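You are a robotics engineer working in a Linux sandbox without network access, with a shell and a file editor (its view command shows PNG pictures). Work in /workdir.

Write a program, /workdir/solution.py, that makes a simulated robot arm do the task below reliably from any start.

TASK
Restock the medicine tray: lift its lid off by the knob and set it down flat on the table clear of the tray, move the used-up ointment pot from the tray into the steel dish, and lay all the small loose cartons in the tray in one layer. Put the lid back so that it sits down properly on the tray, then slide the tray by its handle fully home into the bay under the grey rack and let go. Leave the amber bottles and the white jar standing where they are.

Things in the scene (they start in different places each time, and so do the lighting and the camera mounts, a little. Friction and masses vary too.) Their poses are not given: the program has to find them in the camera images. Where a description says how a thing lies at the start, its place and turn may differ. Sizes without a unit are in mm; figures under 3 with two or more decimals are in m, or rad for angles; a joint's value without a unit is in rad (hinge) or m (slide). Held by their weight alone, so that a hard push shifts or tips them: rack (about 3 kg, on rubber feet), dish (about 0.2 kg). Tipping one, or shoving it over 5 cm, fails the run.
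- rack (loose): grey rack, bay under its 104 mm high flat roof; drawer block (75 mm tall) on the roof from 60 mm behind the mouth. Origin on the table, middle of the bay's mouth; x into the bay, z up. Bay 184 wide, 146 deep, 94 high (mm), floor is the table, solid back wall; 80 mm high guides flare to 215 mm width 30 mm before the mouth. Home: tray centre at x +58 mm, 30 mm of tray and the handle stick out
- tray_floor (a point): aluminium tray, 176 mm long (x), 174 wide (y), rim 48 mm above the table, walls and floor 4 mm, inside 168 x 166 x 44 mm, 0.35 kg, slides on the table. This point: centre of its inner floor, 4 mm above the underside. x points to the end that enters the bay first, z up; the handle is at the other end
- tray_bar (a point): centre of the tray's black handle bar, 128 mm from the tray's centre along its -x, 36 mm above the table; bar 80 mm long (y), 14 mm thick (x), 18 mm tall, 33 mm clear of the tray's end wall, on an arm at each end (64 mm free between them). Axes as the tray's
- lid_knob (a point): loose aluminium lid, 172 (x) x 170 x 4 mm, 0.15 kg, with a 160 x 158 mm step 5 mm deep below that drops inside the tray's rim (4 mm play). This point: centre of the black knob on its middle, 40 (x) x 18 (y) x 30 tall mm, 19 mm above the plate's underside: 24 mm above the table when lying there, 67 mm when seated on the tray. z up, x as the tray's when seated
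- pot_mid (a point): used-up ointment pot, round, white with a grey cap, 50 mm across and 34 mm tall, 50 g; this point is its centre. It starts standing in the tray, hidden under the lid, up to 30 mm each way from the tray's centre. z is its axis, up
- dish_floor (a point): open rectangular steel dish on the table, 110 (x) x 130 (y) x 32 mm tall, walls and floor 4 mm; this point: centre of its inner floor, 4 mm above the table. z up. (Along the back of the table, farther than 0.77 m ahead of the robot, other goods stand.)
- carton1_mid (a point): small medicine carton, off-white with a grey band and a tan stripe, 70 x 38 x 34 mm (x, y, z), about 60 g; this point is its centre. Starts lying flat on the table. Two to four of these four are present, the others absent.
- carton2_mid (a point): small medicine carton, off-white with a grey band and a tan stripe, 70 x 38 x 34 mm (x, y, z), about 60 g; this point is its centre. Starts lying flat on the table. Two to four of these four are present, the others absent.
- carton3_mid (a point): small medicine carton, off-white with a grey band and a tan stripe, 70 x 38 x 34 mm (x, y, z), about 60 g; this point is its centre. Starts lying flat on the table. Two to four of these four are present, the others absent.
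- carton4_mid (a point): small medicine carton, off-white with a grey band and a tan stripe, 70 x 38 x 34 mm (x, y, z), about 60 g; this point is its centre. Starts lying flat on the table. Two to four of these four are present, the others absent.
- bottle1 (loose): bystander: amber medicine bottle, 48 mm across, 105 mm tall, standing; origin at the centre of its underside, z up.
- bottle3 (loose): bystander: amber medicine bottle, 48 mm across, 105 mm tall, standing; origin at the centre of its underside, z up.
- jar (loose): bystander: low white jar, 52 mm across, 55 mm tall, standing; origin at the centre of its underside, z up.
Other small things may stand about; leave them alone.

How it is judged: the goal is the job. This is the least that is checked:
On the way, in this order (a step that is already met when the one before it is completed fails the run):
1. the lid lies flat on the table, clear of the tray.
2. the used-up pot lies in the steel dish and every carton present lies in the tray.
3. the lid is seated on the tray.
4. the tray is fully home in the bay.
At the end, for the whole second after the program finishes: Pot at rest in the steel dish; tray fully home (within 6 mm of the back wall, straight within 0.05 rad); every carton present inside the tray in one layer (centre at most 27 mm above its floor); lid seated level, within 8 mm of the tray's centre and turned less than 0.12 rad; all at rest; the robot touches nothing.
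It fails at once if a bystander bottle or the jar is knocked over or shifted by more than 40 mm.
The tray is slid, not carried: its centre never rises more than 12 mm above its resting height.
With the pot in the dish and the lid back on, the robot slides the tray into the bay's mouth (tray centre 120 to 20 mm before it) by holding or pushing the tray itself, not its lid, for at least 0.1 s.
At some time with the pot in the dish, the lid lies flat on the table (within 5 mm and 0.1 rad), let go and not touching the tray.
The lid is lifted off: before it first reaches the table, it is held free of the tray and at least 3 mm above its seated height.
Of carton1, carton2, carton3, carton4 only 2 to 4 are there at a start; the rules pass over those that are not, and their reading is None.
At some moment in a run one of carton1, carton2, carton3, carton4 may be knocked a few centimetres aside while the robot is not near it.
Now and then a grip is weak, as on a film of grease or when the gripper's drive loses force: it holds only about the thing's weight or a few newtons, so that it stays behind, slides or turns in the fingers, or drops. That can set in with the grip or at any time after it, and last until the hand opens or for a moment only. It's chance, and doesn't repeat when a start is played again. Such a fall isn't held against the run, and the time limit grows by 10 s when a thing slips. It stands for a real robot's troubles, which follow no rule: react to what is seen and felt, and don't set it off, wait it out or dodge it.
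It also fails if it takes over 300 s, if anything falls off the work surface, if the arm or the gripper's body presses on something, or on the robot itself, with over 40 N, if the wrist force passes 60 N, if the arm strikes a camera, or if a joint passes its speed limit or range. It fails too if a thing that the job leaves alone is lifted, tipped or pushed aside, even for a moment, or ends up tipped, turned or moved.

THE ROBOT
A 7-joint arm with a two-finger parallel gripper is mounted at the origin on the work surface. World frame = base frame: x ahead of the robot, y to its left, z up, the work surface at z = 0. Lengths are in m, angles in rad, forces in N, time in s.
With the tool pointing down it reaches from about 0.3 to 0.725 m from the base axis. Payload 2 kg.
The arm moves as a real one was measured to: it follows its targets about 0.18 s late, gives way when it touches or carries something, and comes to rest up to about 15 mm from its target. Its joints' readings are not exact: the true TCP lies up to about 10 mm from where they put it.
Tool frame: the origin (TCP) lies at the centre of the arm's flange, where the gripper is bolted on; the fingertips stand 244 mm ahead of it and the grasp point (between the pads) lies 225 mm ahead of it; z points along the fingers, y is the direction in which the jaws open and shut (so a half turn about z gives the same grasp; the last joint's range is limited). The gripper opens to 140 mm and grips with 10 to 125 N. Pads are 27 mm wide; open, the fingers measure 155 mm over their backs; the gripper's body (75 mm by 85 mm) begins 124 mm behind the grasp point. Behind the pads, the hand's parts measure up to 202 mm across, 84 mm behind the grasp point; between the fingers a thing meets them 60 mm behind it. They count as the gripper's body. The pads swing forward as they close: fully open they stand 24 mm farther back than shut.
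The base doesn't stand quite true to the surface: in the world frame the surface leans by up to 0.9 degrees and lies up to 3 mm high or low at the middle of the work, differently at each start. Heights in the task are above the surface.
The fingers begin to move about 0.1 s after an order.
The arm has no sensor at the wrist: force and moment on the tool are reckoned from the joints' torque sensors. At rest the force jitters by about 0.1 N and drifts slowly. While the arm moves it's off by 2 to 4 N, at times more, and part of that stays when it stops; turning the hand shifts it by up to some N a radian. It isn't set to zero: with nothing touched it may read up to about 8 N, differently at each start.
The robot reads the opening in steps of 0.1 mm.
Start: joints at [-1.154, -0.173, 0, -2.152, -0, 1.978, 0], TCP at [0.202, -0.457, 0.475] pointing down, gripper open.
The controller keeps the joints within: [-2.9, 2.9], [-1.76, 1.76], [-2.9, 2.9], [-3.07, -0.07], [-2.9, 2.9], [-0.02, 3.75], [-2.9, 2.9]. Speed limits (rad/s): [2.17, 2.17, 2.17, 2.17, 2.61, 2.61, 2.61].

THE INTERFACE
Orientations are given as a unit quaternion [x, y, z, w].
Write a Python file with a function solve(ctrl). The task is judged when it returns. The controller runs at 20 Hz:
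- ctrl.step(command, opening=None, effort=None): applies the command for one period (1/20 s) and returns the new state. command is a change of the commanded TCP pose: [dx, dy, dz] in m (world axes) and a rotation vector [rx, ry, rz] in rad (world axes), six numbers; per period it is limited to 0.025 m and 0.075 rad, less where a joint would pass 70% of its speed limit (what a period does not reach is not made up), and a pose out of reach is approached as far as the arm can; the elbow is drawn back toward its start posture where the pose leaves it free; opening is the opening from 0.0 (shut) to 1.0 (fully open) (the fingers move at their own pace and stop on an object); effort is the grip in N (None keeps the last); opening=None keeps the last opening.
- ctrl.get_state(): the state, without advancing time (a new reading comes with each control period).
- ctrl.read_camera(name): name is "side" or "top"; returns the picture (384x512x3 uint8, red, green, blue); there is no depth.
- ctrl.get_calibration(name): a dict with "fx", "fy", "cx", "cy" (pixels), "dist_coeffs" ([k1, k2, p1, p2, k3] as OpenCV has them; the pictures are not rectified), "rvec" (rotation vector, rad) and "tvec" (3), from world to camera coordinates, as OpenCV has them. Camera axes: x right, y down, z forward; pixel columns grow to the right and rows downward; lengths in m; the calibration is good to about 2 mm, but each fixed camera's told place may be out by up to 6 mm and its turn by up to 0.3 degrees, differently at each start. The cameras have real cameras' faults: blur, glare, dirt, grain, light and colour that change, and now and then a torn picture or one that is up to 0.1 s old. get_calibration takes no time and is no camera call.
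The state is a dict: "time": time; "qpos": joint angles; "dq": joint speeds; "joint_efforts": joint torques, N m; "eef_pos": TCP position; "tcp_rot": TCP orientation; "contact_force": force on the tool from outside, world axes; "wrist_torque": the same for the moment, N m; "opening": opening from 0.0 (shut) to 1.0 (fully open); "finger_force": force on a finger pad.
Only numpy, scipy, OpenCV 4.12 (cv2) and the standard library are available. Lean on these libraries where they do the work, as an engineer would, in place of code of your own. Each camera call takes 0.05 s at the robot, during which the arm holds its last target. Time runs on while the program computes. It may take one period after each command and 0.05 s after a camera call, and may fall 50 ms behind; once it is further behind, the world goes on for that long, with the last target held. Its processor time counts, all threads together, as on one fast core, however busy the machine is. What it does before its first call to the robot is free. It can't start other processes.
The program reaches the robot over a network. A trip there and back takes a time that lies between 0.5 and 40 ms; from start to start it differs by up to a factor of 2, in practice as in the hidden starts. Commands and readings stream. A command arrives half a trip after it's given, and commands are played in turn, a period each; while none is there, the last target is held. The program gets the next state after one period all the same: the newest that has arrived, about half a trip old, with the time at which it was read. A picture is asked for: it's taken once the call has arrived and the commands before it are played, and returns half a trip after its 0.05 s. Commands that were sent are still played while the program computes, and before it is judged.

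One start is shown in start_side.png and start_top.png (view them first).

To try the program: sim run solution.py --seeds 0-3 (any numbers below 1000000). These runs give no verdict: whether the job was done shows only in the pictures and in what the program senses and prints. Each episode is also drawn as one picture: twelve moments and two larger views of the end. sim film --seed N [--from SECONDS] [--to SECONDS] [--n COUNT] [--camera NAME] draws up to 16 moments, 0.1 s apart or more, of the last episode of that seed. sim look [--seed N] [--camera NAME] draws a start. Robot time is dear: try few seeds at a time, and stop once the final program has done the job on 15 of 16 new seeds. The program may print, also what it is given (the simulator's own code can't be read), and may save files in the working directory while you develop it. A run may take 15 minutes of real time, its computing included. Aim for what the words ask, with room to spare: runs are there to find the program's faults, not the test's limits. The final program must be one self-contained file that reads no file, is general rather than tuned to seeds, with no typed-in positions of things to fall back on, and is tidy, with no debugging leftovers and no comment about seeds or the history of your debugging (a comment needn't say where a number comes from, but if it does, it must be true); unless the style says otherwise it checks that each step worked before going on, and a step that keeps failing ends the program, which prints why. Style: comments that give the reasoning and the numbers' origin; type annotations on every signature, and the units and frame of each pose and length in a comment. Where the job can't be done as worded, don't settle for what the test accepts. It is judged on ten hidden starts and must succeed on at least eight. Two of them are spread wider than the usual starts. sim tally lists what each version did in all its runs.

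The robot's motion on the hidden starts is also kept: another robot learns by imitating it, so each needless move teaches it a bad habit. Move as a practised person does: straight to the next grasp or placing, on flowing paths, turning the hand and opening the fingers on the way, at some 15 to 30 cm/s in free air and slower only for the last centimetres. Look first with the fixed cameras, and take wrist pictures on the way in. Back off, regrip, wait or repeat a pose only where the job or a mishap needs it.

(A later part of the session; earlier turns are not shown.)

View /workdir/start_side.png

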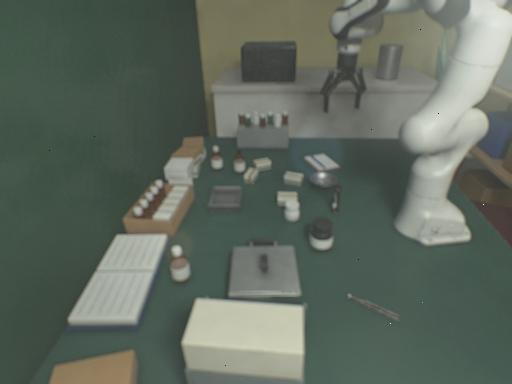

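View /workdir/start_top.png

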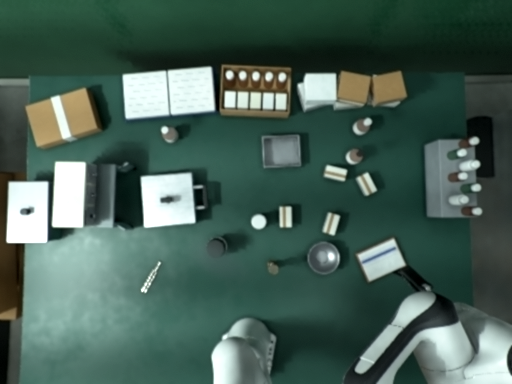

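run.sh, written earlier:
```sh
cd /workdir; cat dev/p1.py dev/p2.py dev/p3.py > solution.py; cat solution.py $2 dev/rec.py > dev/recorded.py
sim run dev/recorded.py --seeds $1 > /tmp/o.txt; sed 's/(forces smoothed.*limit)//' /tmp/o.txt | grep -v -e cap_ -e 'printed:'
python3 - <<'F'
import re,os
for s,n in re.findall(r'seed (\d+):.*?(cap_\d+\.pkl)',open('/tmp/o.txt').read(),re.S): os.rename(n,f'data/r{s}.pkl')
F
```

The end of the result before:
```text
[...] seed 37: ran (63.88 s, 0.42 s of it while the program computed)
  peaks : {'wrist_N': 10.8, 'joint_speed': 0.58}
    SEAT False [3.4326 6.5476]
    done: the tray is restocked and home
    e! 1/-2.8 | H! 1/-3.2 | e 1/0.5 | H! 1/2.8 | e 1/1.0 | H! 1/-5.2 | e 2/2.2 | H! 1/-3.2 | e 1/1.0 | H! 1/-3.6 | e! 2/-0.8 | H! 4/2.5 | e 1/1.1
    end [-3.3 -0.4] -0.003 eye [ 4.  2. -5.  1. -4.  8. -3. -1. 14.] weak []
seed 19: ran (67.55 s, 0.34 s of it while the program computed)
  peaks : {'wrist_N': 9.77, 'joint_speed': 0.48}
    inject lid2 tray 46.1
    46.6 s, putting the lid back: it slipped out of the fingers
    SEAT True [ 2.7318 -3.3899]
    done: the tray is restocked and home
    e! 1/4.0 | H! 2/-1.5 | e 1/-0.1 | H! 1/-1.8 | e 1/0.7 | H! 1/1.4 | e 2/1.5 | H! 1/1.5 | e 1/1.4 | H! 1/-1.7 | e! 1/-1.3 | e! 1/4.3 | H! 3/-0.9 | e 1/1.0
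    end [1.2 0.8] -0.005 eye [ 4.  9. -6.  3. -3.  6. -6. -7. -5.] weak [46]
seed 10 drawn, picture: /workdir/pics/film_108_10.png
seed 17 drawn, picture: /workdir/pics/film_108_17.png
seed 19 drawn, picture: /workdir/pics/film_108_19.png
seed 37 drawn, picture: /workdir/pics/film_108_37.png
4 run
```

```bash
cd /workdir; python3 dev/z.py 17:t:54 17:t:67 17:t:77 17:t:96 37:t:53 37:s:53 37:t:50 37:t:5; cp /tmp/m0.png /tmp/m1.png; python3 dev/pl.py 17 56 74; python3 - <<'E'
import pickle,sys; sys.path.insert(0,'dev')
from p1 import *
np.set_printoptions(precision=1,suppress=True,linewidth=220)
d=pickle.load(open('data/r37.pkl','rb')); P=d['pics']; p=[p for p in P if abs(p['pose'][2]-.06)<.012 and p['name']=='top'][-1]; T=p['tray']; t=p['state']['time']; print(t)
for l in d['log']:
    if t-2.2<l[5]['time']<t: print((to_local(T,l[1]+p['off'])*1e3),round((l[1][2]+p['off'][2])*1e3,1),round(l[5]['contact_force'][2]),end=' | ')
print([ (round(p['state']['time']),(p['rack']*1e3)) for p in pickle.load(open('data/r17.pkl','rb'))['pics'][-12::3]])
E
```

View /tmp/m1.png

View /tmp/p.png

```text
52.0917
[1.7 0.6] 74.0 -4 | [1.  0.6] 72.6 -4 | [0.4 0.6] 71.3 -3 | [0.2 0.6] 69.6 -4 | [0.4 0.2] 67.2 -5 | [ 1.  -0.4] 64.5 -5 | [ 1.6 -1. ] 61.9 -4 | [ 2.1 -1.2] 59.3 -3 | [ 2.4 -1.7] 57.8 2 | [ 2.6 -2.7] 58.0 0 | [ 2.8 -3.1] 58.0 0 | [ 2.8 -3.1] 57.7 1 | [ 2.9 -3. ] 57.6 3 | [ 2.9 -3. ] 57.5 2 | [ 2.9 -3.1] 58.0 -1 | [ 2.6 -2.7] 58.4 -2 | [ 1.6 -1.4] 58.3 -2 | [ 0.1 -0. ] 58.2 -1 | [-1.6  1.1] 58.3 -1 | [-3.2  1.8] 58.4 -2 | [-4.1  1.6] 58.5 -2 | [-4.5  1.2] 58.5 -2 | [-4.5  0.6] 58.6 -2 | [-4.2 -0.4] 58.7 -1 | [-3.6 -1.7] 58.7 -2 | [-2.7 -3.2] 58.6 -1 | [-1.4 -4.7] 58.5 -1 | [-0.1 -5.1] 58.2 0 | [ 1.2 -5.1] 58.1 1 | [ 2.6 -4.7] 58.1 0 | [ 4.1 -3.9] 58.0 -2 | [ 5.7 -3.2] 57.9 1 | [ 7.1 -2.5] 57.8 -1 | [ 7.7 -1.5] 57.8 -1 | [ 7.4 -0.1] 57.9 -1 | [6.2 2.1] 57.5 -3 | [4.5 4.2] 57.0 -1 | [2.9 5.5] 57.2 -3 | [0.5 6.7] 56.9 -3 | [-1.5  7. ] 56.6 -4 | [-3.2  6.6] 56.5 -4 | [-4.6  6.1] 56.4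 -3 | [-5.3  5.5] 56.4 -4 | [(70, array([ 541.3,  409.6, 1538.1])), (77, array([ 541.3,  409.6, 1538.1])), (86, array([ 541.3,  409.6, 1538.1])), (93, array([ 541.3,  409.6, 1538.1]))]
```

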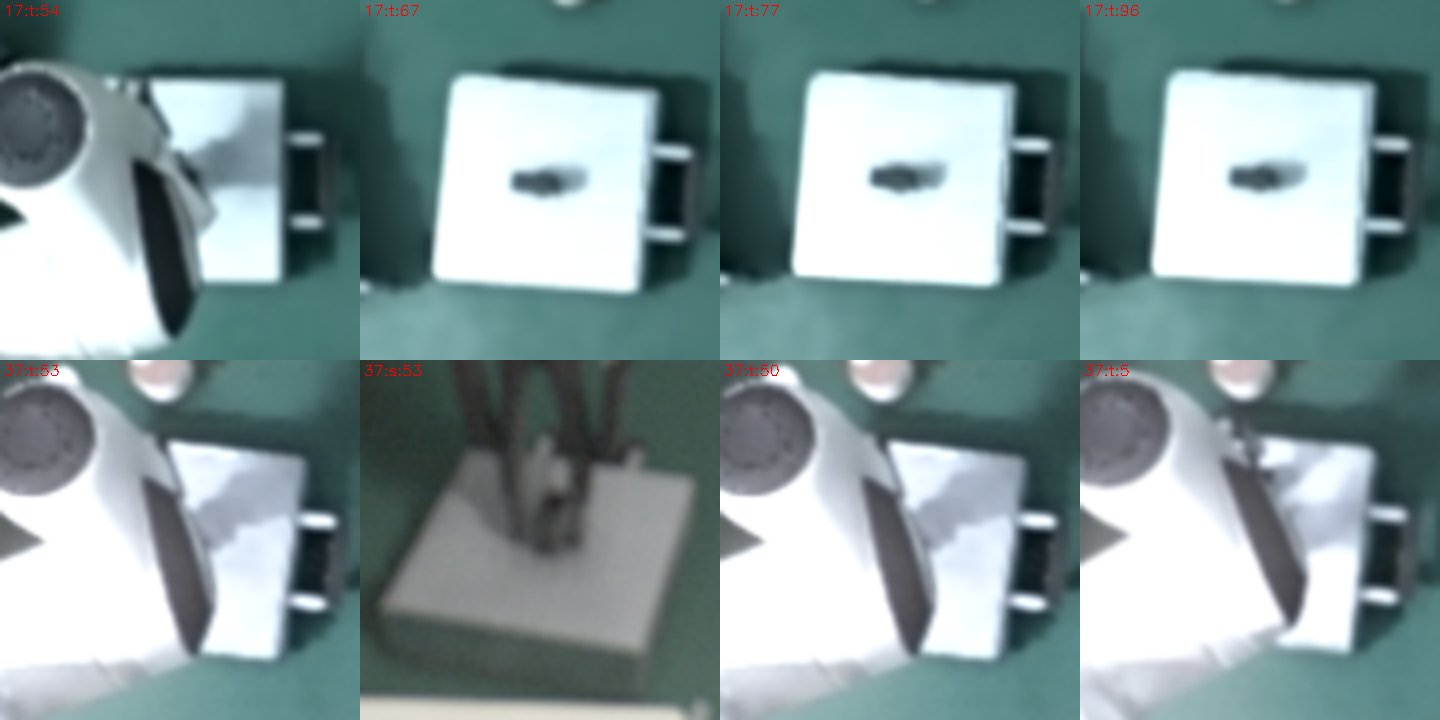

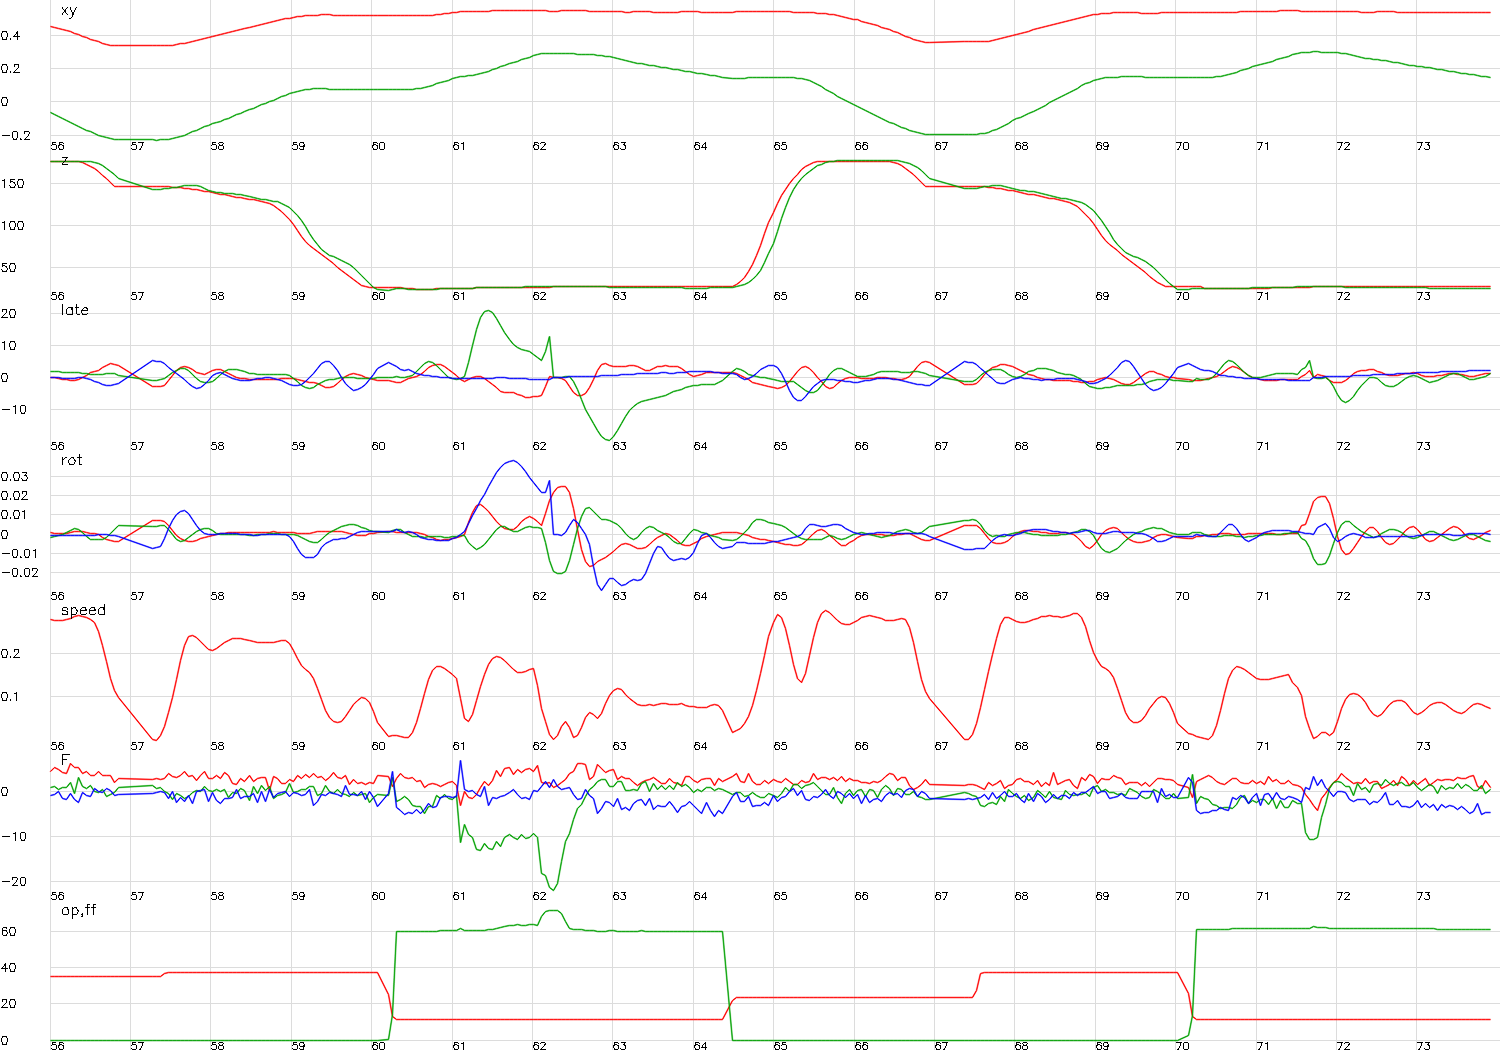

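```bash
cd /workdir && wc -l dev/p?.py && cat dev/p1.py
```

```bash
cd /workdir && cat dev/p2.py
```

```bash
cd /workdir && head -c 29000 dev/p3.py
```

```bash
cd /workdir && tail -c +29001 dev/p3.py; cat dev/run.sh dev/inject.py
```

```text
  630 dev/p1.py
  284 dev/p2.py
  835 dev/p3.py
    5 dev/pl.py
   12 dev/pp.py
 1766 total
"""Restock the medicine tray and slide it home.

Units: m, rad, s and N, unless a comment says px (pixels). Frame: the world frame, unless a
comment names another. A flat pose is [x, y, yaw] on the table. A hand pose is
[x, y, z, yaw]: the point between the shut fingertips and the heading of the tool's x axis, with
the tool pointing down.

Things are found by their edges and kept where the top camera sees them. The arm's readings
disagree with that by a centimetre or so; HandEye learns the difference from the things as they
are handled, and heights are found by touch.
"""
from __future__ import annotations

from collections import deque
from copy import copy
from itertools import product
from operator import itemgetter
from typing import Any, Callable, Iterator, NamedTuple, Sequence

import cv2
import numpy as np
from scipy import ndimage
from scipy.optimize import linear_sum_assignment
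from scipy.spatial.transform import Rotation

Array = np.ndarray
Vector = Sequence[float] | Array

cv2.setNumThreads(1)  # All threads' time counts, so more threads only add overhead.

# Sizes (x, y, z) in each thing's own frame, from the task.
TRAY = (0.176, 0.174, 0.048)
TRAY_INSIDE = (0.168, 0.166)
LID = (0.172, 0.170)
LID_STEP = (0.160, 0.158)
KNOB = (0.040, 0.018, 0.030)
CARTON = (0.070, 0.038, 0.034)
POT = (0.050, 0.050, 0.034)
DISH = (0.110, 0.130, 0.032)
FLOOR = 0.004  # inner floor of the tray and of the dish, above the table
LID_TOP_SEATED, LID_TOP_LYING = 0.052, 0.009  # top of the lid's plate, above the table
BAR_X, BAR_Z, BAR_THICK = -0.128, 0.036, 0.014  # handle bar: tray frame, above the table
HOME_X = 0.058  # tray centre when home, rack frame
# Top of the rack's drawer block, rack frame: front and height are from the task, depth and
# width were measured in the pictures.
BLOCK_FRONT, BLOCK = 0.060, (0.092, 0.200, 0.179)
ROOF_Z = 0.104
PAD_WIDTH, PAD_THICK = 0.027, 0.0075  # a fingertip, tool frame x and y
REACH = (0.30, 0.725)  # from the base axis, tool down
BACK_ROW = 0.77  # beyond this x stand goods that are not part of the job


class Failure(Exception):
    """A step that could not be done; the message says why."""


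# ---------------------------------------------------------------- plane geometry

def heading(yaw: float) -> Array:
    """Unit vector (x, y) at the angle yaw."""
    return np.array([np.cos(yaw), np.sin(yaw)])


def turned(yaw: float) -> Array:
    """2 x 2 rotation by yaw."""
    return np.column_stack([heading(yaw), heading(yaw + np.pi / 2)])


def to_world(pose: Vector, points: Vector) -> Array:
    """Points (..., 2 or 3) from the frame of a flat pose to the world; z is kept."""
    out = np.array(points, float)
    out[..., :2] = out[..., :2] @ turned(pose[2]).T + pose[:2]
    return out


def to_local(pose: Vector, points: Vector) -> Array:
    """World points (..., 2) in the frame of a flat pose."""
    return (np.asarray(points)[..., :2] - pose[:2]) @ turned(pose[2])


def wrapped(angle: float, period: float) -> float:
    """The angle nearest to zero that differs from angle by whole periods."""
    return (angle + period / 2) % period - period / 2


def apart(a: Vector, b: Vector) -> float:
    """Distance in the table's plane between two points or poses."""
    return float(np.hypot(a[0] - b[0], a[1] - b[1]))


def ease(share: float | Array) -> Array:
    """Smooth step from 0 to 1."""
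    share = np.clip(share, 0.0, 1.0)
    return share * share * (3 - 2 * share)


def box_distance(pose: Vector, size: Vector, points: Array) -> Array:
    """Distance of world points (..., 2) from a rectangle at a flat pose; negative inside."""
    over = np.abs(to_local(pose, points)) - np.array(size[:2]) / 2
    x, y = over[..., 0], over[..., 1]
    return np.hypot(np.maximum(x, 0), np.maximum(y, 0)) + np.minimum(np.maximum(x, y), 0)


def patch(size: Vector, count: int) -> Array:
    """count x count points (x, y) that cover a rectangle about the origin."""
    return np.array(list(product(np.linspace(-0.5, 0.5, count), repeat=2))) * size[:2]


def edge(start: Vector, end: Vector, outward: Vector) -> Array:
    """Samples (n, 6) of a straight edge: point, and direction from bright to dark (own frame).

    They stay 5 mm off the ends, where the blur rounds the corners."""
    start, end = np.array(start), np.array(end)
    length = np.linalg.norm(end - start)
    share = np.linspace(0.005 / length, 1 - 0.005 / length, max(6, int(length / 0.007)))
    return np.column_stack([start + np.outer(share, end - start), np.tile(outward, (len(share), 1))])


def outline(size: Vector, z: float, centre_x: float = 0.0) -> Array:
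    """Edge samples of a bright level rectangle at height z (own frame)."""
    front, back, side = centre_x - size[0] / 2, centre_x + size[0] / 2, size[1] / 2
    return np.vstack([edge((front, -side, z), (front, side, z), (-1, 0, 0)),
                      edge((back, -side, z), (back, side, z), (1, 0, 0)),
                      edge((front, -side, z), (back, -side, z), (0, -1, 0)),
                      edge((front, side, z), (back, side, z), (0, 1, 0))])


class Grid:
    """Square cells on the table between the corners low and high (x, y); rows run along x."""

    def __init__(self, low: Vector, high: Vector, cell: float) -> None:
        self.low, self.cell = np.array(low[:2], float), cell
        axes = [np.arange(low[k], high[k], cell) for k in range(2)]
        self.xy = np.stack(np.meshgrid(*axes, indexing="ij"), -1)
        self.shape = self.xy.shape[:2]

    @staticmethod
    def about(centre: Vector, half: float, cell: float) -> Grid:
        """A square grid that reaches half to each side of centre."""
        return Grid(np.array(centre[:2]) - half, np.array(centre[:2]) + half, cell)

    def read(self, values: Array, points: Array) -> Array:
        """values, one per cell, interpolated at world points (..., 2)."""
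        cells = np.moveaxis((points[..., :2] - self.low) / self.cell, -1, 0)
        return ndimage.map_coordinates(values, cells, order=1, mode="nearest")


# The table ahead of the robot, as far as a thing in its hand can reach; a cell is about a pixel.
TABLE = Grid((0.0, -0.72), (0.85, 0.72), 0.004)


# ---------------------------------------------------------------- pictures

class Camera:
    """A fixed camera's calibration."""

    def __init__(self, calibration: dict[str, Any]) -> None:
        self.rotation = cv2.Rodrigues(np.array(calibration["rvec"], float))[0]
        self.place = -self.rotation.T @ np.array(calibration["tvec"], float)
        self.focal = np.array([calibration["fx"], calibration["fy"]])  # px
        self.centre = np.array([calibration["cx"], calibration["cy"]])  # px
        self.distortion = np.array(calibration["dist_coeffs"], float)

    def matrix(self) -> Array:
        """The intrinsic matrix, px."""
        return np.vstack([np.column_stack([np.diag(self.focal), self.centre]), (0, 0, 1)])

    def project(self, points: Array) -> Array:
        """Pixels (n, 2) of world points (n, 3)."""
        seen = (np.asarray(points, float) - self.place) @ self.rotation.T
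        return cv2.projectPoints(seen, np.zeros(3), np.zeros(3), self.matrix(), self.distortion)[0][:, 0]

    def discs(self, balls: Array) -> tuple[Array, Array]:
        """Centres (n, 2) and radii, px, of world spheres (n, 4: centre, radius)."""
        depths = (balls[:, :3] - self.place) @ self.rotation[2]
        return self.project(balls[:, :3]), self.focal[0] * balls[:, 3] / depths

    def flatten(self, image: Array, grid: Grid, z: float) -> Array:
        """A picture resampled on a grid at height z."""
        origin = np.append(grid.low, z) - self.place
        cell_to_ray = self.rotation @ np.column_stack([(0, grid.cell, 0), (grid.cell, 0, 0), origin])
        maps = cv2.initUndistortRectifyMap(self.matrix(), self.distortion, np.linalg.inv(cell_to_ray),
                                           np.eye(3), grid.shape[::-1], cv2.CV_32FC1)
        return cv2.remap(image, *maps, cv2.INTER_LINEAR, borderMode=cv2.BORDER_REPLICATE)


class Fit(NamedTuple):
    """A model laid over a picture."""
    pose: Array  # flat pose
    support: float  # share of the visible edge samples that lie on an edge in the picture
    visible: float  # share of the edge samples that the arm does not hide
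    growth: float  # px by which the outline in the picture lies outside the model's


class View:
    """A picture, its camera, and the pixels that the arm may cover."""

    def __init__(self, camera: Camera, frames: list[Array], arm_balls: Array) -> None:
        """arm_balls (n, 4): centres and radii of spheres that enclose the arm."""
        self.camera = camera
        self.rgb = sum(frame.astype(np.float32) for frame in frames) / len(frames)
        # The table is green, so grey and white things stand out best in the red channel.
        self.red = cv2.GaussianBlur(self.rgb[..., 0], (0, 0), 0.6)
        self.hidden = np.zeros(self.red.shape, np.uint8)
        self.hidden[[0, -1]] = self.hidden[:, [0, -1]] = 1  # so is all outside the picture
        for (u, v), radius in zip(*camera.discs(arm_balls)):
            cv2.circle(self.hidden, (round(u), round(v)), round(radius), 1, -1)

    def tinted(self, red: float, blue: float) -> View:
        """The same view with edges sought in a mix of its red and blue channels."""
        view = copy(self)
        view.red = cv2.GaussianBlur(red * self.rgb[..., 0] + blue * self.rgb[..., 2], (0, 0), 0.6)
        return view

    def sample(self, image: Array, points: Array) -> Array:
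        """One-channel image at the pixels of world points (n, 3)."""
        pixels = self.camera.project(points)
        return ndimage.map_coordinates(image, pixels.T[::-1], float, order=1, mode="nearest")

    def sees(self, pose: Vector, model: Array) -> float:
        """Share of a model's edge samples that the arm does not hide."""
        return 1 - float(self.sample(self.hidden, to_world(pose, model[:, :3])).mean())

    def rectangles(self, size: Vector, z: float, grid: Grid, count: int,
                   yaws: Array | None = None) -> list[Array]:
        """Rough flat poses of the most likely bright rectangles at height z, best first."""
        flat = np.sqrt(self.camera.flatten(self.red, grid, z).clip(0))  # evens out bright and dim edges
        flat = cv2.GaussianBlur(flat, (0, 0), 0.7)
        shown = self.camera.flatten(self.hidden, grid, z) == 0
        slope_x, slope_y = (slope * shown for slope in np.gradient(flat))
        cells = np.array(size[:2]) / grid.cell
        if yaws is None:  # one step moves the ends of the long sides by about a cell
            yaws = np.linspace(0, np.pi, int(1.3 * cells.max()), endpoint=False)
        rim, (rows, columns) = int(cells.max()), grid.shape
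        best, best_yaw = np.zeros(grid.shape, np.float32), np.zeros(grid.shape)
        for yaw in yaws:
            score = np.ones(grid.shape, np.float32)
            for axis in range(2):
                out, along = turned(yaw + axis * np.pi / 2).T
                slope = np.clip(cv2.addWeighted(slope_x, out[0], slope_y, out[1], 0), -1.2, 1.2)
                slope = cv2.copyMakeBorder(slope, rim, rim, rim, rim, cv2.BORDER_CONSTANT)
                stations = np.outer(np.linspace(-0.38, 0.38, 5), along * cells[1 - axis])
                for sign in (-1, 1):
                    shifts = np.round(stations + sign * out * cells[axis] / 2).astype(int) + rim
                    side = sum(slope[i:i + rows, j:j + columns] for i, j in shifts)
                    score *= np.maximum(-sign * side, 0.1)  # a product: all four sides must show
            best_yaw[score > best] = yaw
            best = np.maximum(best, score)
        window = np.ones((int(cells.min()) | 1,) * 2, np.uint8)
        peaks = np.argwhere((best == cv2.dilate(best, window)) & (best > 0.01))
        peaks = peaks[np.argsort(-best[tuple(peaks.T)])[:count]]
        return [np.append(grid.xy[i, j], best_yaw[i, j]) for i, j in peaks]

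    def edge_offsets(self, pose: Vector, model: Array, span: float) -> tuple[Array, Array, Array]:
        """For each edge sample: its outward normal in the picture, the offset (px, within span)
        along it of the steepest fall in brightness, and a weight that is 0 if there is none."""
        pixels = self.camera.project(to_world(pose, model[:, :3]))
        along = np.cross(model[:, 3:], (0, 0, 1))
        tangent = self.camera.project(to_world(pose, model[:, :3] + 1e-3 * along)) - pixels
        outward = self.camera.project(to_world(pose, model[:, :3] + 1e-3 * model[:, 3:])) - pixels
        normal = tangent[:, ::-1] * (1, -1) / np.linalg.norm(tangent, axis=1, keepdims=True)
        normal *= np.sign(np.sum(normal * outward, 1, keepdims=True))
        steps = np.arange(-span - 1, span + 1.1, 0.5)
        line = (pixels[:, None] + normal[:, None] * steps[:, None]).astype(np.float32)
        profile = cv2.remap(self.red, line, None, cv2.INTER_CUBIC, borderMode=cv2.BORDER_REPLICATE)
        fall = profile[:, :-2] - profile[:, 2:]  # grey levels per px
        peak = fall[:, 1:-1].argmax(1) + 1
        before, top, after = (fall[np.arange(len(peak)), peak + k] for k in (-1, 0, 1))
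        offset = steps[peak + 1] + 0.25 * (after - before) / np.maximum(2 * top - before - after, 1e-3)
        hidden = cv2.remap(self.hidden, line, None, cv2.INTER_NEAREST, borderValue=1).any(1)
        # Grain makes falls of 1 to 2 levels per px; a clear edge has 10 or more.
        weight = np.clip((top - 1.5) / 6, 0, 1) * (top >= np.maximum(before, after)) * ~hidden
        return normal, np.clip(offset, -span, span), weight

    def fit(self, guess: Vector, model: Array, spans: Vector = (4, 2.5, 2)) -> Fit:
        """Refine a flat pose by robust least squares on the edges found within spans (px).

        Glare makes bright things look larger, so an even growth is fitted with the pose."""
        pose, growth = np.array(guess, float), 0.0
        unit = np.array([0.003, 0.003, 0.003 / np.abs(model[:, :2]).max()])  # each about a pixel
        for span in spans:
            normal, offset, weight = self.edge_offsets(pose, model, span)
            pixels = self.camera.project(to_world(pose, model[:, :3]))
            moves = [self.camera.project(to_world(pose + d, model[:, :3])) - pixels for d in np.diag(unit)]
            jacobian = np.column_stack([np.sum(m * normal, 1) for m in moves] + [np.ones(len(model))])
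            miss = np.zeros(len(model))
            for _ in range(6):
                weighted = jacobian.T * weight / (1 + (miss / 0.5) ** 2)
                change = np.linalg.solve(weighted @ jacobian + np.diag([0.05, 0.05, 0.05, 1]),
                                         weighted @ offset)
                miss = offset - jacobian @ change
            pose, growth = pose + change[:3] * unit, change[3]
        visible = self.sees(pose, model)
        support = np.mean(np.minimum(3 * weight, 1) * (np.abs(miss) < 0.8)) / max(visible, 0.2)
< truncated lines 301-388 >
...teps), -1).mean(1))
    # How wide the two look together depends on the light and on their turn.
    halves = np.arange(0.011, 0.0191, 0.001)[:, None]
    fall, rise = (np.maximum(sign * np.interp(steps + sign * halves, steps, slope, 0, 0), 0) for sign in (-1, 1))
    strength = np.sqrt(fall * rise).max(0)
    return (across, float(steps[strength.argmax()])) if strength.max() > 0.4 else None


def find_rack(top: View, side: View, tray: Array) -> Array:
    """The rack's flat pose, from the top of its drawer block; its mouth faces the tray.

    Glare can wipe the block out of either picture, so both cameras propose and both vote."""
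    views, best_vote, best = (top, side), 0.0, []
    # To the side camera the block's back adds about 45 mm to the depth of its top.
    for first, depth in ((0, BLOCK[0]), (1, BLOCK[0]), (1, BLOCK[0] + 0.045)):
        for middle in views[first].rectangles((depth, BLOCK[1]), BLOCK[2], COARSE, 3):
            away = np.arctan2(middle[1] - tray[1], middle[0] - tray[0])
            yaw = away + wrapped(middle[2] - away, np.pi)
            if abs(yaw - away) > 0.7 or middle[0] > BACK_ROW or apart(middle, tray) < TRAY[0]:
                continue
            mouth = np.append(middle[:2] - (BLOCK_FRONT + depth / 2) * heading(yaw), yaw)
            mouth = views[first].fit(mouth, RACK_EDGES[first], (9, 5, 3)).pose
            fits = [view.fit(mouth, model) for view, model in zip(views, RACK_EDGES)]
            if sum(map(quality, fits)) > best_vote:
                best_vote, best = sum(map(quality, fits)), fits
    if best_vote < 0.7:
        raise Failure("the rack was not found")
    # The top camera is trusted more, as the table's lean hardly affects it.
    weights = np.array([3, 1]) * np.maximum([quality(f) for f in best], 0.01) ** 8
    return np.average([f.pose for f in best], 0, weights)


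def find_dish(top: View, taken: list[tuple[Array, Vector]]) -> Array:
    """The dish's flat pose; taken lists the rectangles (flat pose, size) of other things."""
    poses = [pose for pose in top.rectangles(DISH, DISH[2], COARSE, 14)
             if pose[0] < BACK_ROW and np.hypot(*pose[:2]) < REACH[1] + DISH[0] / 2
             and all(box_distance(*thing, pose[:2]) > 0.03 for thing in taken)]
    best_vote, best = 0.65, None
    for fit in (top.fit(pose, DISH_EDGES) for pose in poses[:6]):
        # Unlike a flat thing of its size, the dish's rim is brighter than the walls inside it.
        rim, wall = (top.sample(top.red, to_world(fit.pose, outline(np.subtract(DISH, inset), DISH[2])[:, :3]))
                     for inset in (0.004, 0.018))
        vote = quality(fit) + np.clip(np.log(rim.mean() / wall.mean()) + 0.1, -0.3, 0.2)
        if vote > best_vote and fit.visible > 0.8:
            best_vote, best = vote, fit.pose
    if best is None:
        raise Failure("the dish was not found")
    return best


def fit_box(top: View, guess: Vector, size: Vector, lenience: float = 0.0) -> Array | None:
    """Flat pose of an off-white box close to guess; size gives its top's sides and height."""
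    edges = outline(size, size[2])
    fit = top.fit(guess, edges, (2.5, 2))
    if 0.45 < quality(fit) < 0.9:
        # A side that faces the camera can be as bright as the top; the outline is then its foot.
        facing = edges[:, 3:5] * np.sign(to_local(fit.pose, top.camera.place)) > 0
        lid = edges
        for lit in (facing[:, 0], facing[:, 1], facing.any(1)):
            model = lid - np.outer(lit, (0, 0, size[2], 0, 0, 0))
            other = top.fit(fit.pose, model, (2.5, 2))
            if quality(other) > quality(fit) + 0.05:
                fit, edges = other, model
    # Round things, and parts of larger ones, are not evenly bright inside and dark outside.
    margins = np.array([-0.005, -0.002, 0.008, 0.011])
    levels = [top.sample(top.red, to_world(fit.pose, edges[:, :3] + m * edges[:, 3:])) for m in margins]
    if quality(fit) < 0.78 - lenience or fit.visible < 0.8:
        return None
    likeness = np.corrcoef(np.ravel(levels), np.repeat(margins < 0, len(edges)))[0, 1]
    return fit.pose if likeness > 0.85 - lenience else None


def find_boxes(top: View, size: Vector, grid: Grid, tries: int, lenience: float = 0.0) -> list[Array]:
    """Flat poses of the off-white boxes of a size, among the likeliest few places in a grid."""
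    found: list[Array] = []
    for guess in top.rectangles(size, size[2], grid, tries):
        pose = fit_box(top, guess, size, lenience)
        if pose is not None and all(apart(pose, other) > 0.03 for other in found):
            found.append(pose)
    return found


def tan_ridge(view: View, pose: Vector, z: float, along: Array, across: Array) -> Array:
    """How much more tan each point is than its neighbours three steps to both sides; the points
    are at height z, at along x across (less three at each end) in the frame of a flat pose."""
    points = to_world(pose, np.insert(np.array(list(product(along, across))), 2, z, 1))
    pixels = view.camera.project(points).astype(np.float32).reshape(len(along), -1, 2)
    colours = cv2.remap(view.rgb, pixels, None, cv2.INTER_LINEAR)
    tan = ndimage.gaussian_filter(np.log(colours + 30) @ (1, -0.3, -0.7), (0.0015 / (along[1] - along[0]), 0.7))
    return tan[:, 3:-3] - (tan[:, :-6] + tan[:, 6:]) / 2


def find_laid_carton(top: View, side: View, tray: Array, old: Array, others: list[Array]) -> Array:
    """Flat pose of the carton in the tray that lay at old and may have been knocked aside; the
    others' flat poses are known. Glare may hide it from above, and the rack from the side."""
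    views = [view.tinted(2, -1) for view in (top, side)]

    def vote(pose: Array) -> float:
        """Evidence, 0 to 4, of a carton's outline and of its whole stripe in both pictures."""
        total = 0.0
        for view in views:
            fit = view.fit(pose, LAID_EDGES, (2,))
            ridge = tan_ridge(view, pose, LAID_CARTON[2], np.linspace(-0.028, 0.028, 9), np.arange(-6, 7) * 0.003)
            total += quality(fit) + np.clip(ridge.reshape(3, 3, -1).mean(1).max(1).min() / 0.06, 0, 1)
        return total

    grid = Grid.about(old, 0.11, 0.004)
    poses = [view.fit(guess, LAID_EDGES, (2.5, 2)).pose
             for view in views for guess in view.rectangles(CARTON, LAID_CARTON[2], grid, 5)]
    poses = [pose for pose in poses
             if box_distance(tray, TRAY_INSIDE, to_world(pose, patch(CARTON, 2))).max() < 0.006
             and all(box_distance(p, CARTON, to_world(pose, patch(CARTON, 7))).min() > -0.007 for p in others)]
    votes = [vote(old) + 0.5] + [vote(pose) for pose in poses]
    return ([old] + poses)[int(np.argmax(votes))]


def find_held_carton(view: View, hand: Vector, z: float) -> Array | None:
    """Centre (x, y) of the carton in the fingers, by its tan stripe; hand is their flat pose and
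    z the height of the carton's top."""
    along, across = np.arange(-0.07, 0.0701, 0.001), np.arange(-0.033, 0.0331, 0.003)
    sight = to_local(hand, view.camera.place)
    if abs(sight[0]) > abs(sight[1]):  # seen end on
        return None
    slant = sight[0] / sight[1]
    ridge = tan_ridge(view, hand, z, along, across)
    row = ridge[np.abs(along) < 0.045].sum(0).argmax()
    aside, profile = across[3:-3][row], ridge[:, row]
    # The near finger hides the middle. Elsewhere the carton is where the ridge is over half its height.
    shown = np.abs(along - slant * (aside - np.sign(sight[1]) * 0.023)) > PAD_WIDTH / 2 + 0.003
    height = np.sort(profile[shown])[-14]
    gain = np.clip(profile / max(height, 1e-3) - 0.5, -0.3, 0.3) * shown
    shifts = along[np.abs(along) < 0.03]
    inside = np.abs(along - shifts[:, None]) < CARTON[0] / 2 + 0.0005
    best = (inside @ gain - 40 * np.abs(shifts)).argmax()  # in doubt, the smaller shift
    if height < 0.02 or np.corrcoef(inside[best][shown], gain[shown])[0, 1] < 0.75:
        return None
    # The stripe is 5 mm off the carton's middle. More than that comes from an error in z, and
    # is taken out along the line of sight.
    return to_world(hand, (shifts[best] - slant * (aside - np.clip(aside, -0.005, 0.005)), 0))


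def change(before: View, after: View, pose: Vector, size: Vector) -> float:
    """How unlike (0 to 2) two pictures are in the fine detail on top of a box at a flat pose."""
    points = to_world(pose, np.insert(patch(size, 30), 2, size[2], 1))
    details = [view.sample(view.red / (cv2.blur(view.red, (9, 9)) + 10), points) for view in (before, after)]
    return float(1 - np.corrcoef(details)[0, 1])


def follow_patch(before: View, after: View, old: Array, guess: Array, size: Vector) -> Array:
    """Flat pose, within 12 mm of guess, of what stood at the flat pose old in an earlier picture;
    size gives the sides and the height of the patch that is matched."""
    cell, spare, images = 0.0005, 0.012, []
    for view, pose, margin in ((after, guess, spare), (before, old, 0.0)):
        half = np.array(size[:2]) / 2 + margin
        grid = Grid(-half, half, cell)
        points = to_world(pose, np.insert(grid.xy[::2, ::2], 2, size[2], -1))
        image = view.sample(view.red, points.reshape(-1, 3)).reshape(points.shape[:2])
        images.append(cv2.resize(image.astype(np.float32), None, fx=2, fy=2))
    match = cv2.matchTemplate(*images, cv2.TM_CCOEFF_NORMED)
    shift = np.array(np.unravel_index(match.argmax(), match.shape)) * cell - spare
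    return np.append(to_world(guess, shift), guess[2]) if match.max() > 0.7 else guess


def lid_gap(top: View, tray: Array) -> float:
    """Darkness (0 to 1) of the slit that opens at the handle's end when the lid rides up the other."""
    points = [(x, y, TRAY[2]) for x in np.arange(-0.092, -0.06, 0.001) for y in np.linspace(-0.07, 0.07, 15)]
    points = to_world(tray, points)
    levels = top.sample(top.red, points).reshape(-1, 15)
    banks = np.minimum(np.maximum.accumulate(levels), np.maximum.accumulate(levels[::-1])[::-1])
    return float(np.median((1 - levels / banks).max(0)))


def lid_overhang(side: View, tray: Array) -> float:
    """How far (px) the lid's edge at the handle's end stands out in a side picture of the tray."""
    edges = LID_SEATED_EDGES[(LID_SEATED_EDGES[:, 3] < 0) & (np.abs(LID_SEATED_EDGES[:, 1]) > 0.045)]
    return float(np.median(side.edge_offsets(tray, edges, 5)[1]))


def find_pot(top: View, side: View, tray: Array, spread: float) -> tuple[Array, float]:
    """Likeliest place (x, y) of the pot standing in the tray (a flat pose), up to spread each way
    from its centre, and how clear it is (0 to 1)."""
    grid = Grid.about(tray, 0.65 * TRAY_INSIDE[0], 0.0015)
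    to_wall = box_distance(tray, TRAY_INSIDE, grid.xy)
    x, y = np.mgrid[-20:21, -20:21] * grid.cell
    ring, angle = np.exp(-((np.hypot(x, y) - POT[0] / 2) / 0.002) ** 2), np.arctan2(y, x)

    def arc_score(view: View, z: float, weight: Array, sign: int) -> Array:
        """How well slopes at height z point out of (sign 1), into (-1) or across (0) a weighted ring."""
        slope_x, slope_y = np.gradient(view.camera.flatten(view.red, grid, z), grid.cell * 1000)
        direction = (slope_x + 1j * slope_y) / np.sqrt(slope_x ** 2 + slope_y ** 2 + 0.8)  # grain fades out
        power = 1 if sign else 2  # doubling the angles drops the sign
        direction = (sign or 1) * direction ** power * (view.camera.flatten(view.hidden, grid, z) == 0)
        direction *= to_wall < -0.003  # a corner of the walls is much like half a circle
        kernel = weight * np.exp(1j * power * angle) / weight.sum()
        return sum(cv2.filter2D(part(direction), -1, part(kernel), borderType=cv2.BORDER_CONSTANT)
                   for part in (np.real, np.imag))

    # From above the cap may be brighter or darker than the floor, and its shadow is round too.
    # From the side the white body shows between the grey cap and the floor.
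    toward = side.camera.place[:2] - tray[:2]
    near = ring * (np.cos(angle - np.arctan2(toward[1], toward[0])) > 0.2)
    cap = FLOOR + POT[2]
    score = (0.4 * arc_score(top, cap, ring, 0) + 0.3 * arc_score(side, cap, ring, 0)
             + 0.2 * arc_score(side, cap - 0.004, near, 1) + 0.1 * arc_score(side, FLOOR, near, -1))
    score[np.abs(to_local(tray, grid.xy)).max(-1) > spread] = 0
    return grid.xy[np.unravel_index(score.argmax(), grid.shape)], float(score.max())


# ---------------------------------------------------------------- room to move

class Clutter:
    """The things that are to be left alone, as maps on the TABLE grid."""

    LOW, TALL = 0.060, 0.112  # just over the jar's and the bottles' heights

    def __init__(self, top: View, side: View, rack: Array, known: list[tuple[Array, Vector]]) -> None:
        """rack is a flat pose; known lists the rectangles (flat pose, size) that are left out."""
        (above, burnt), (aside, _) = top.not_table(), side.not_table()
        taken = top.camera.flatten(above, TABLE, 0.02) > 0
        self.seen_at_start = taken | (top.camera.flatten(burnt, TABLE, 0.02) > 0)
        taken |= (top.camera.flatten(burnt, TABLE, 0.0) & side.camera.flatten(aside, TABLE, 0.0)) > 0
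        for thing in known:  # blur and their sides widen them by up to 14 mm
            taken &= box_distance(*thing, TABLE.xy) > 0.014
        labels = ndimage.label(taken, np.ones((3, 3)))[0]
        taken &= (np.bincount(labels.ravel()) > 8)[labels]  # specks are grain or dirt
        # A real thing also covers its place in the side picture; a fleck of sheen does not.
        aside = cv2.dilate(aside | side.hidden, None)
        taken &= cv2.dilate(side.camera.flatten(aside, TABLE, 0.01), None, iterations=3) > 0
        taken = ndimage.binary_fill_holes(taken)
        # Tall is where an upright line stays within things' outlines in the side picture.
        tall = taken.copy()
        for z in (0.02, 0.04, 0.06, 0.08):
            tall &= side.camera.flatten(aside, TABLE, z) > 0
        in_rack = box_distance(np.append(to_world(rack, (0.06, 0)), rack[2]), (0.19, 0.235), TABLE.xy) < 0
        block = np.append(to_world(rack, (BLOCK_FRONT + BLOCK[0] / 2, 0)), rack[2])
        tall |= in_rack | (TABLE.xy[..., 0] > BACK_ROW)
        taken |= tall
        self.height = np.where(tall, self.TALL, self.LOW * taken)
        self.height[box_distance(block, BLOCK, TABLE.xy) < 0] = BLOCK[2]
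        self.to_any, self.to_tall = (
            (ndimage.distance_transform_edt(~mask) - ndimage.distance_transform_edt(mask)) * TABLE.cell
            for mask in (taken, tall))

    def highest(self, path: Array, radius: float) -> float:
        """Height of the tallest thing within radius of a line through world points (n, 2)."""
        way = np.zeros(TABLE.shape, np.uint8)
        cells = np.round((path - TABLE.low) / TABLE.cell)[:, ::-1].astype(np.int32)
        cv2.polylines(way, [cells], False, 1, round(2 * radius / TABLE.cell))
        return float(self.height[way > 0].max(initial=0.0))
```

```text


# ---------------------------------------------------------------- the arm

PERIOD = 0.05
TOOL = 0.244  # flange to the shut fingertips
STROKE = 0.140
KNUCKLE = 0.028  # how far a finger's joint stands out from its pad's face, measured in pictures
CRUISE, TURN_RATE, ACCELERATION = 0.28, 1.0, 0.7  # m/s, rad/s, m/s^2
APPROACH, FEEL = 0.075, 0.03  # m/s: near things, and where a touch is expected
GENTLE, FIRM = 35.0, 60.0  # grips, N: for cartons and pot; for knob and bar
# The arm's links (a, d, twist in quarter turns; modified DH). They reproduce its TCP readings.
LINKS = ((0, 0.333, 0), (0, 0, -1), (0, 0.316, 1), (0.0825, 0, 1), (-0.0825, 0.384, -1), (0, 0, 1),
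         (0.088, 0.107, 1))
# The arm acts as if springs and dampers at its flange (x, y, z, then turns) and in its joints
# pulled it to its target against dry friction. SI units; this matches logged moves to about 1 mm.
FLANGE_SPRING, FLANGE_DAMPER, FLANGE_MASS = np.repeat([(400, 15), (35, 2), (5, 0)], 3, axis=1)
JOINT_SPRING = np.array([40, 30, 50, 25, 35, 25, 10])
JOINT_DAMPER = np.array([6.0, 6.4, 5.9, 6.2, 3.7, 2.4, 1.5])
JOINT_FRICTION = np.array([0.7, 1.2, 0.7, 1.2, 1.0, 0.5, 0.5])
ELBOW_RETURN = 0.84  # 1/s: the controller draws the third joint back to zero
DELAY = 0.075  # s, from a command to its effect


class Mishap(Exception):
    """Something went wrong that a fresh look and another try may mend."""


def setback(gap: float) -> float:
    """How far the fingertips stand back from their shut place when open by gap (a swing of 24 mm)."""
    return 0.024 * (gap / STROKE) ** 2.4


def pointing_down(yaw: float) -> Rotation:
    """Tool orientation for a hand pose's yaw."""
    return Rotation.from_euler("xz", (np.pi, yaw))


def skeleton(joints: Vector) -> tuple[Array, Array]:
    """World points (7, 3) on the joints' axes, the last one the flange, and the axes (7, 3)."""
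    turns = Rotation.from_euler("XZ", [(link[2] * np.pi / 2, q) for link, q in zip(LINKS, joints)])
    point, frame, points, axes = np.zeros(3), np.eye(3), [], []
    for (a, d, _), turn in zip(LINKS, turns.as_matrix()):
        point = point + a * frame[:, 0]
        frame = frame @ turn
        point = point + d * frame[:, 2]
        points.append(point)
        axes.append(frame[:, 2])
    return np.array(points), np.array(axes)


def timed(path: Array, end_speed: float, top_speed: float = CRUISE) -> Array:
    """A dense path of hand poses resampled at one pose per period, within the speed limits."""
    moves = np.diff(path, axis=0) * (1, 1, 1, 0.1)  # a radian counts as 10 cm
    lengths = np.linalg.norm(moves, axis=1) + 1e-9
    tangents = moves / lengths[:, None]
    bend = np.linalg.norm(np.gradient(tangents, axis=0), axis=1) / lengths + 1e-9
    limit = np.minimum(np.sqrt(ACCELERATION / bend), 0.1 * TURN_RATE / (np.abs(tangents[:, 3]) + 1e-9))
    squared = np.append(np.clip(limit, 0.02, top_speed), max(end_speed, 0.01)) ** 2
    squared[0] = 0.02 ** 2
    gain = 2 * ACCELERATION * np.append(0, np.cumsum(lengths))
    squared = np.minimum(np.minimum.accumulate(squared - gain) + gain,
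                         np.minimum.accumulate((squared + gain)[::-1])[::-1] - gain)
    speeds = np.sqrt(squared)
    times = np.append(0, np.cumsum(2 * lengths / (speeds[1:] + speeds[:-1])))
    ticks = np.linspace(0, times[-1], int(np.ceil(times[-1] / PERIOD)) + 1)[1:]
    return np.column_stack([np.interp(ticks, times, column) for column in path.T])


def arch(start: Array, end: Array, height: float) -> Array:
    """Dense hand poses up from start, across at height and down to end, the corners rounded."""
    height = max(height, start[2], end[2])
    over_start, over_end = (np.array([p[0], p[1], height, p[3]]) for p in (start, end))
    inward = (over_end - over_start) * min(0.49, 0.09 / max(apart(start, end), 1e-6))
    share = np.linspace(0, 1, 30)[:, None]
    halves = []
    for foot, corner, across in ((start, over_start, inward), (end, over_end, -inward)):
        down = np.array([0, 0, max(foot[2] - height, -0.045), 0])
        halves.append(np.vstack([foot, corner + (1 - share) ** 2 * down + share ** 2 * across]))
    return evenly(np.vstack([halves[0], halves[1][::-1]]))


def evenly(path: Array) -> Array:
    """A path of hand poses resampled every 4 mm or so."""
    way = np.append(0, np.cumsum(np.linalg.norm(np.diff(path, axis=0) * (1, 1, 1, 0.1), axis=1)))
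    stations = np.linspace(0, way[-1], int(way[-1] / 0.004) + 4)
    return np.column_stack([np.interp(stations, way, column) for column in path.T])


class Arm:
    """Servo for the fingertips. All its hand poses are as the joints' readings put them."""

    def __init__(self, ctrl: Any) -> None:
        self.ctrl = ctrl
        self.state = ctrl.get_state()
        self.sent = (np.array(self.state["eef_pos"]), Rotation.from_quat(self.state["tcp_rot"]))
        self.target = np.zeros(4)
        self.target = self.pose()
        self.history = deque([np.append(self.state["time"], self.target)], maxlen=12)
        self.forces = deque([np.array(self.state["contact_force"])], maxlen=8)
        self.moments = deque([np.array(self.state["wrist_torque"])], maxlen=8)
        self.trim = np.zeros(6)  # integral term: shift and rotation vector
        self.lateness = np.zeros(6)  # where the hand should be by now, less where it is
        self.twist = np.zeros(6)  # wanted speed and turn rate
        self.error = np.zeros(6)  # the part of that which is fed back
        self.rubbing = np.zeros(7)  # each joint's friction, -1 to 1
        self.gap, self.effort = STROKE, GENTLE
        self.holding: float | None = None  # width of the thing in the hand
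        self.weak = False  # whether the grip on it has lost force
        self.pressing = np.zeros(3)  # direction in which a contact keeps the hand from following

    def pose(self) -> Array:
        """The hand pose now."""
        frame = Rotation.from_quat(self.state["tcp_rot"]).as_matrix()
        yaw = self.target[3] + wrapped(np.arctan2(frame[1, 0], frame[0, 0]) - self.target[3], 2 * np.pi)
        return np.append(self.state["eef_pos"] + TOOL * frame[:, 2], yaw)

    def opening(self) -> float:
        """The gap between the pads now."""
        return self.state["opening"] * STROKE

    def balls(self) -> Array:
        """Spheres (n, 4: centre, radius) that enclose the arm and the gripper's body."""
        points, axes = skeleton(self.state["qpos"])
        flange, tool = points[6], axes[6]
        elbow_side = points[4] + 0.07 * axes[5] * np.sign(axes[5] @ axes[1])
        limbs = ((points[0], points[2], 0.075), (points[3], points[4], 0.075), (points[3], elbow_side, 0.06),
                 (points[4], flange - 0.107 * tool, 0.06), (flange - 0.16 * tool, flange - 0.03 * tool, 0.06),
                 (flange - 0.04 * tool, flange, 0.085), (flange, flange + 0.13 * tool, 0.055))
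        return np.vstack([np.insert(np.linspace(a, b, 8), 3, radius, 1) for a, b, radius in limbs])

    def advance(self, target: Array, time: float) -> Array:
        """Move the smoothed target a period's way toward a hand pose; returns its speed and turn rate."""
        self.target = np.array(target, float)
        move = 0.45 * (self.target - self.history[-1][1:])
        self.history.append(np.append(time, self.history[-1][1:] + move))
        return np.insert(move, 3, (0, 0)) / PERIOD

    def step(self, target: Array | None = None) -> None:
        """Spend one period on the way to a hand pose (by default the last one)."""
        twist = self.advance(self.target if target is None else target, self.state["time"] + PERIOD)
        smooth = self.history[-1][1:]
        past = np.array(self.history)
        due = np.array([np.interp(self.state["time"] - DELAY, past[:, 0], column) for column in past.T[1:]])
        turn = pointing_down(due[3]) * Rotation.from_quat(self.state["tcp_rot"]).inv()
        self.lateness = np.append(due[:3] - self.pose()[:3], turn.as_rotvec())
        error = self.lateness - np.append(self.pressing * (self.pressing @ self.lateness[:3]), (0, 0, 0))
        error[:3] += np.cross(error[3:], (0, 0, TOOL))  # from the fingertips to the flange
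        most = np.repeat((0.02, 0.06), 3)
        self.trim = np.clip(self.trim + 1.7 * PERIOD * error, -most, most)

        # The command leads by as much as the springs must stretch to overcome friction and damping.
        points, axes = skeleton(self.state["qpos"])
        jacobian = np.vstack([np.cross(axes, points[-1] - points).T, axes.T])
        inverse = np.linalg.pinv(jacobian)
        rates = inverse @ twist - (np.eye(7) - inverse @ jacobian)[2] * ELBOW_RETURN * self.state["qpos"][2]
        self.rubbing += 0.6 * (np.tanh((rates + 9 * inverse @ error) / 0.027) - self.rubbing)
        wrench = FLANGE_DAMPER * twist + (0.4 * FLANGE_DAMPER * (error - self.error)
                                          + FLANGE_MASS * (twist - self.twist)) / PERIOD
        torques = JOINT_DAMPER * rates + JOINT_FRICTION * self.rubbing + jacobian.T @ wrench
        stiffness = jacobian.T * FLANGE_SPRING @ jacobian + np.diag(JOINT_SPRING)
        extra = self.trim + 0.33 * error + jacobian @ np.linalg.solve(stiffness, torques)

        rotation = Rotation.from_rotvec(extra[3:]) * pointing_down(smooth[3])
        shift = smooth[:3] + extra[:3] + (0, 0, TOOL) - self.sent[0]
        spin = (rotation * self.sent[1].inv()).as_rotvec()
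        # Kept within the controller's limits, so that its target stays known.
        scale = 1 / max(1, np.linalg.norm(shift) / 0.024, np.linalg.norm(spin) / 0.07)
        self.sent = (self.sent[0] + scale * shift, Rotation.from_rotvec(scale * spin) * self.sent[1])
        self.state = self.ctrl.step(np.append(shift, spin) * scale, self.gap / STROKE, self.effort)
        self.history[-1][0], self.twist, self.error = self.state["time"], twist, error
        self.forces.append(np.array(self.state["contact_force"]))
        self.moments.append(np.array(self.state["wrist_torque"]))

    def touched_side(self) -> Array:
        """Level direction (x, y) toward the finger that has just come down on something."""
        force, moment = (values[-1] - np.median(values, 0) for values in (self.forces, self.moments))
        at_tips = moment + np.cross((0, 0, TOOL), force)
        return heading(self.target[3] + np.pi / 2) * np.sign(at_tips[:2] @ heading(self.target[3]))

    def watch(self) -> None:
        """Note if the grip feels weak; raise Mishap if the thing in the hand is gone."""
        if self.holding is None:
            return
        if self.opening() < self.holding - 0.009:
            raise Mishap("it slipped out of the fingers")
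        self.weak |= self.state["finger_force"] < 0.7 * self.effort

    def follow(self, path: Array, revise: Callable[[], Array | None] | None = None) -> None:
        """Run through timed hand poses in free air. revise may return a new last pose at any
        period, and the rest of the path then bends over to it."""
        path, unloaded = path.copy(), np.median(self.forces, 0)
        self.pressing = np.zeros(3)
        while len(path):
            self.step(path[0])
            path = path[1:]
            self.watch()
            if np.linalg.norm(self.forces[-1] - unloaded) > 25:
                self.yield_to_contact()
                raise Mishap("the hand met something on its way")
            end = revise() if revise and len(path) else None
            if end is not None:
                path += np.outer(ease(np.arange(1, len(path) + 1) / max(len(path) - 4, 1)), end - path[-1])
            elif len(path) > 1 and self.state["time"] > self.history[-1][0] + PERIOD / 2:
                # The arm has coasted on while a picture was taken.
                self.advance(path[0], self.state["time"])
                path = path[1:]

    def yield_to_contact(self) -> None:
        """Stop where the hand is, rather than at the target that has run ahead."""
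        self.target = self.pose()
        self.history = deque([np.append(self.state["time"], self.target)], maxlen=12)
        self.step()

    def shift(self, end: Array, speed: float = CRUISE) -> None:
        """Move straight to a hand pose."""
        self.follow(timed(evenly(np.array([self.target, end])), 0.0, speed))

    def lower(self, end: Array, depth: float, tolerance: float, beyond: float = 0.0) -> bool:
        """Go down to a hand pose, or feel on by up to beyond below it; True if stopped by a touch.

        The last depth of the way is narrow: the hand enters it once it is within tolerance of
        the upright line through end."""
        unloaded = np.median(self.forces, 0)[2]
        heights = [np.inf] * 2
        speed, patience, waited = max(-self.twist[2], FEEL), 30, 0
        self.pressing = np.zeros(3)
        while waited < 10:
            target = self.target + np.clip(end - self.target, -0.003, 0.003) * (1, 1, 0, 1)
            above = target[2] - end[2]
            wanted = np.clip(np.sqrt(ACCELERATION * max(above - 0.4 * beyond, 0)), FEEL, APPROACH)
            if patience and above > depth - 0.001 and apart(self.pose(), end) > tolerance:
                wanted, patience = np.clip(5 * (above - depth), 0, wanted), patience - 1
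            speed = min(wanted, speed + ACCELERATION * PERIOD)
            target[2] = max(target[2] - speed * PERIOD, end[2] - beyond)
            self.step(target)
            self.watch()
            z, push = self.pose()[2], self.forces[-1][2] - unloaded
            stalled = len(heights) > 7 and heights[-2] - z < 0.4 * FEEL * 2 * PERIOD and self.lateness[2] < -0.002
            heights.append(z)
            # The pads feel the lightest touch; the wrist's reading wanders by some newtons.
            if (self.holding is None and self.state["finger_force"] > 0.5) or push > (3 if stalled else 10):
                self.target[2], self.pressing = z, np.array([0, 0, 1.0])
                for entry in self.history:
                    entry[3] = z
                return True
            waited += target[2] <= end[2] - beyond
            if waited and z < target[2] + 0.003:
                break
        return False


class HandEye:
    """Offset from a place as the arm reads it to that place as seen (z: above the table).

    A Kalman filter learns its terms. Level ones: shifts in x, in y, outward from the base and
    round it, a stretch and a twist. Upright ones: a shift and two slopes. They start from their
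    means and spreads in trial runs of this arm, the spreads widened."""

    def __init__(self) -> None:
        self.terms = np.array([0.0, 0.004, -0.005, 0.001, 0.0, 0.005, -0.003, 0.0, 0.0])
        self.covariance = np.diag(np.array([0.006, 0.006, 0.003, 0.003, 0.005, 0.005, 0.006, 0.012, 0.012]) ** 2)

    @staticmethod
    def row(place: Vector, direction: Vector) -> Array:
        """Weights of the terms in the offset at a place (x, y) along a direction (x, y[, z])."""
        dx, dy, dz = np.append(direction, 0)[:3]
        out_x, out_y = heading(np.arctan2(place[1], place[0]))
        x, y = place[0] - np.mean(REACH), place[1]
        return np.array([dx, dy, dx * out_x + dy * out_y, dy * out_x - dx * out_y,
                         dx * x + dy * y, dy * x - dx * y, dz, dz * x, dz * y])

    def offset(self, place: Vector) -> Array:
        """What to add to a hand pose as read to get it as seen."""
        return np.array([self.row(place, axis) @ self.terms for axis in np.eye(3)] + [0.0])

    def learn(self, row: Array, value: float, noise: float, sure: bool = False) -> None:
        """Take in that row @ terms was measured as value. Unless sure, a wild one is put down to a slip."""
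        spread = row @ self.covariance @ row + noise ** 2
        surprise = value - row @ self.terms
        if sure or surprise ** 2 < 3.2 ** 2 * spread:
            gain = self.covariance @ row / spread
            self.terms = self.terms + gain * surprise
            self.covariance = self.covariance - np.outer(gain, gain) * spread
```

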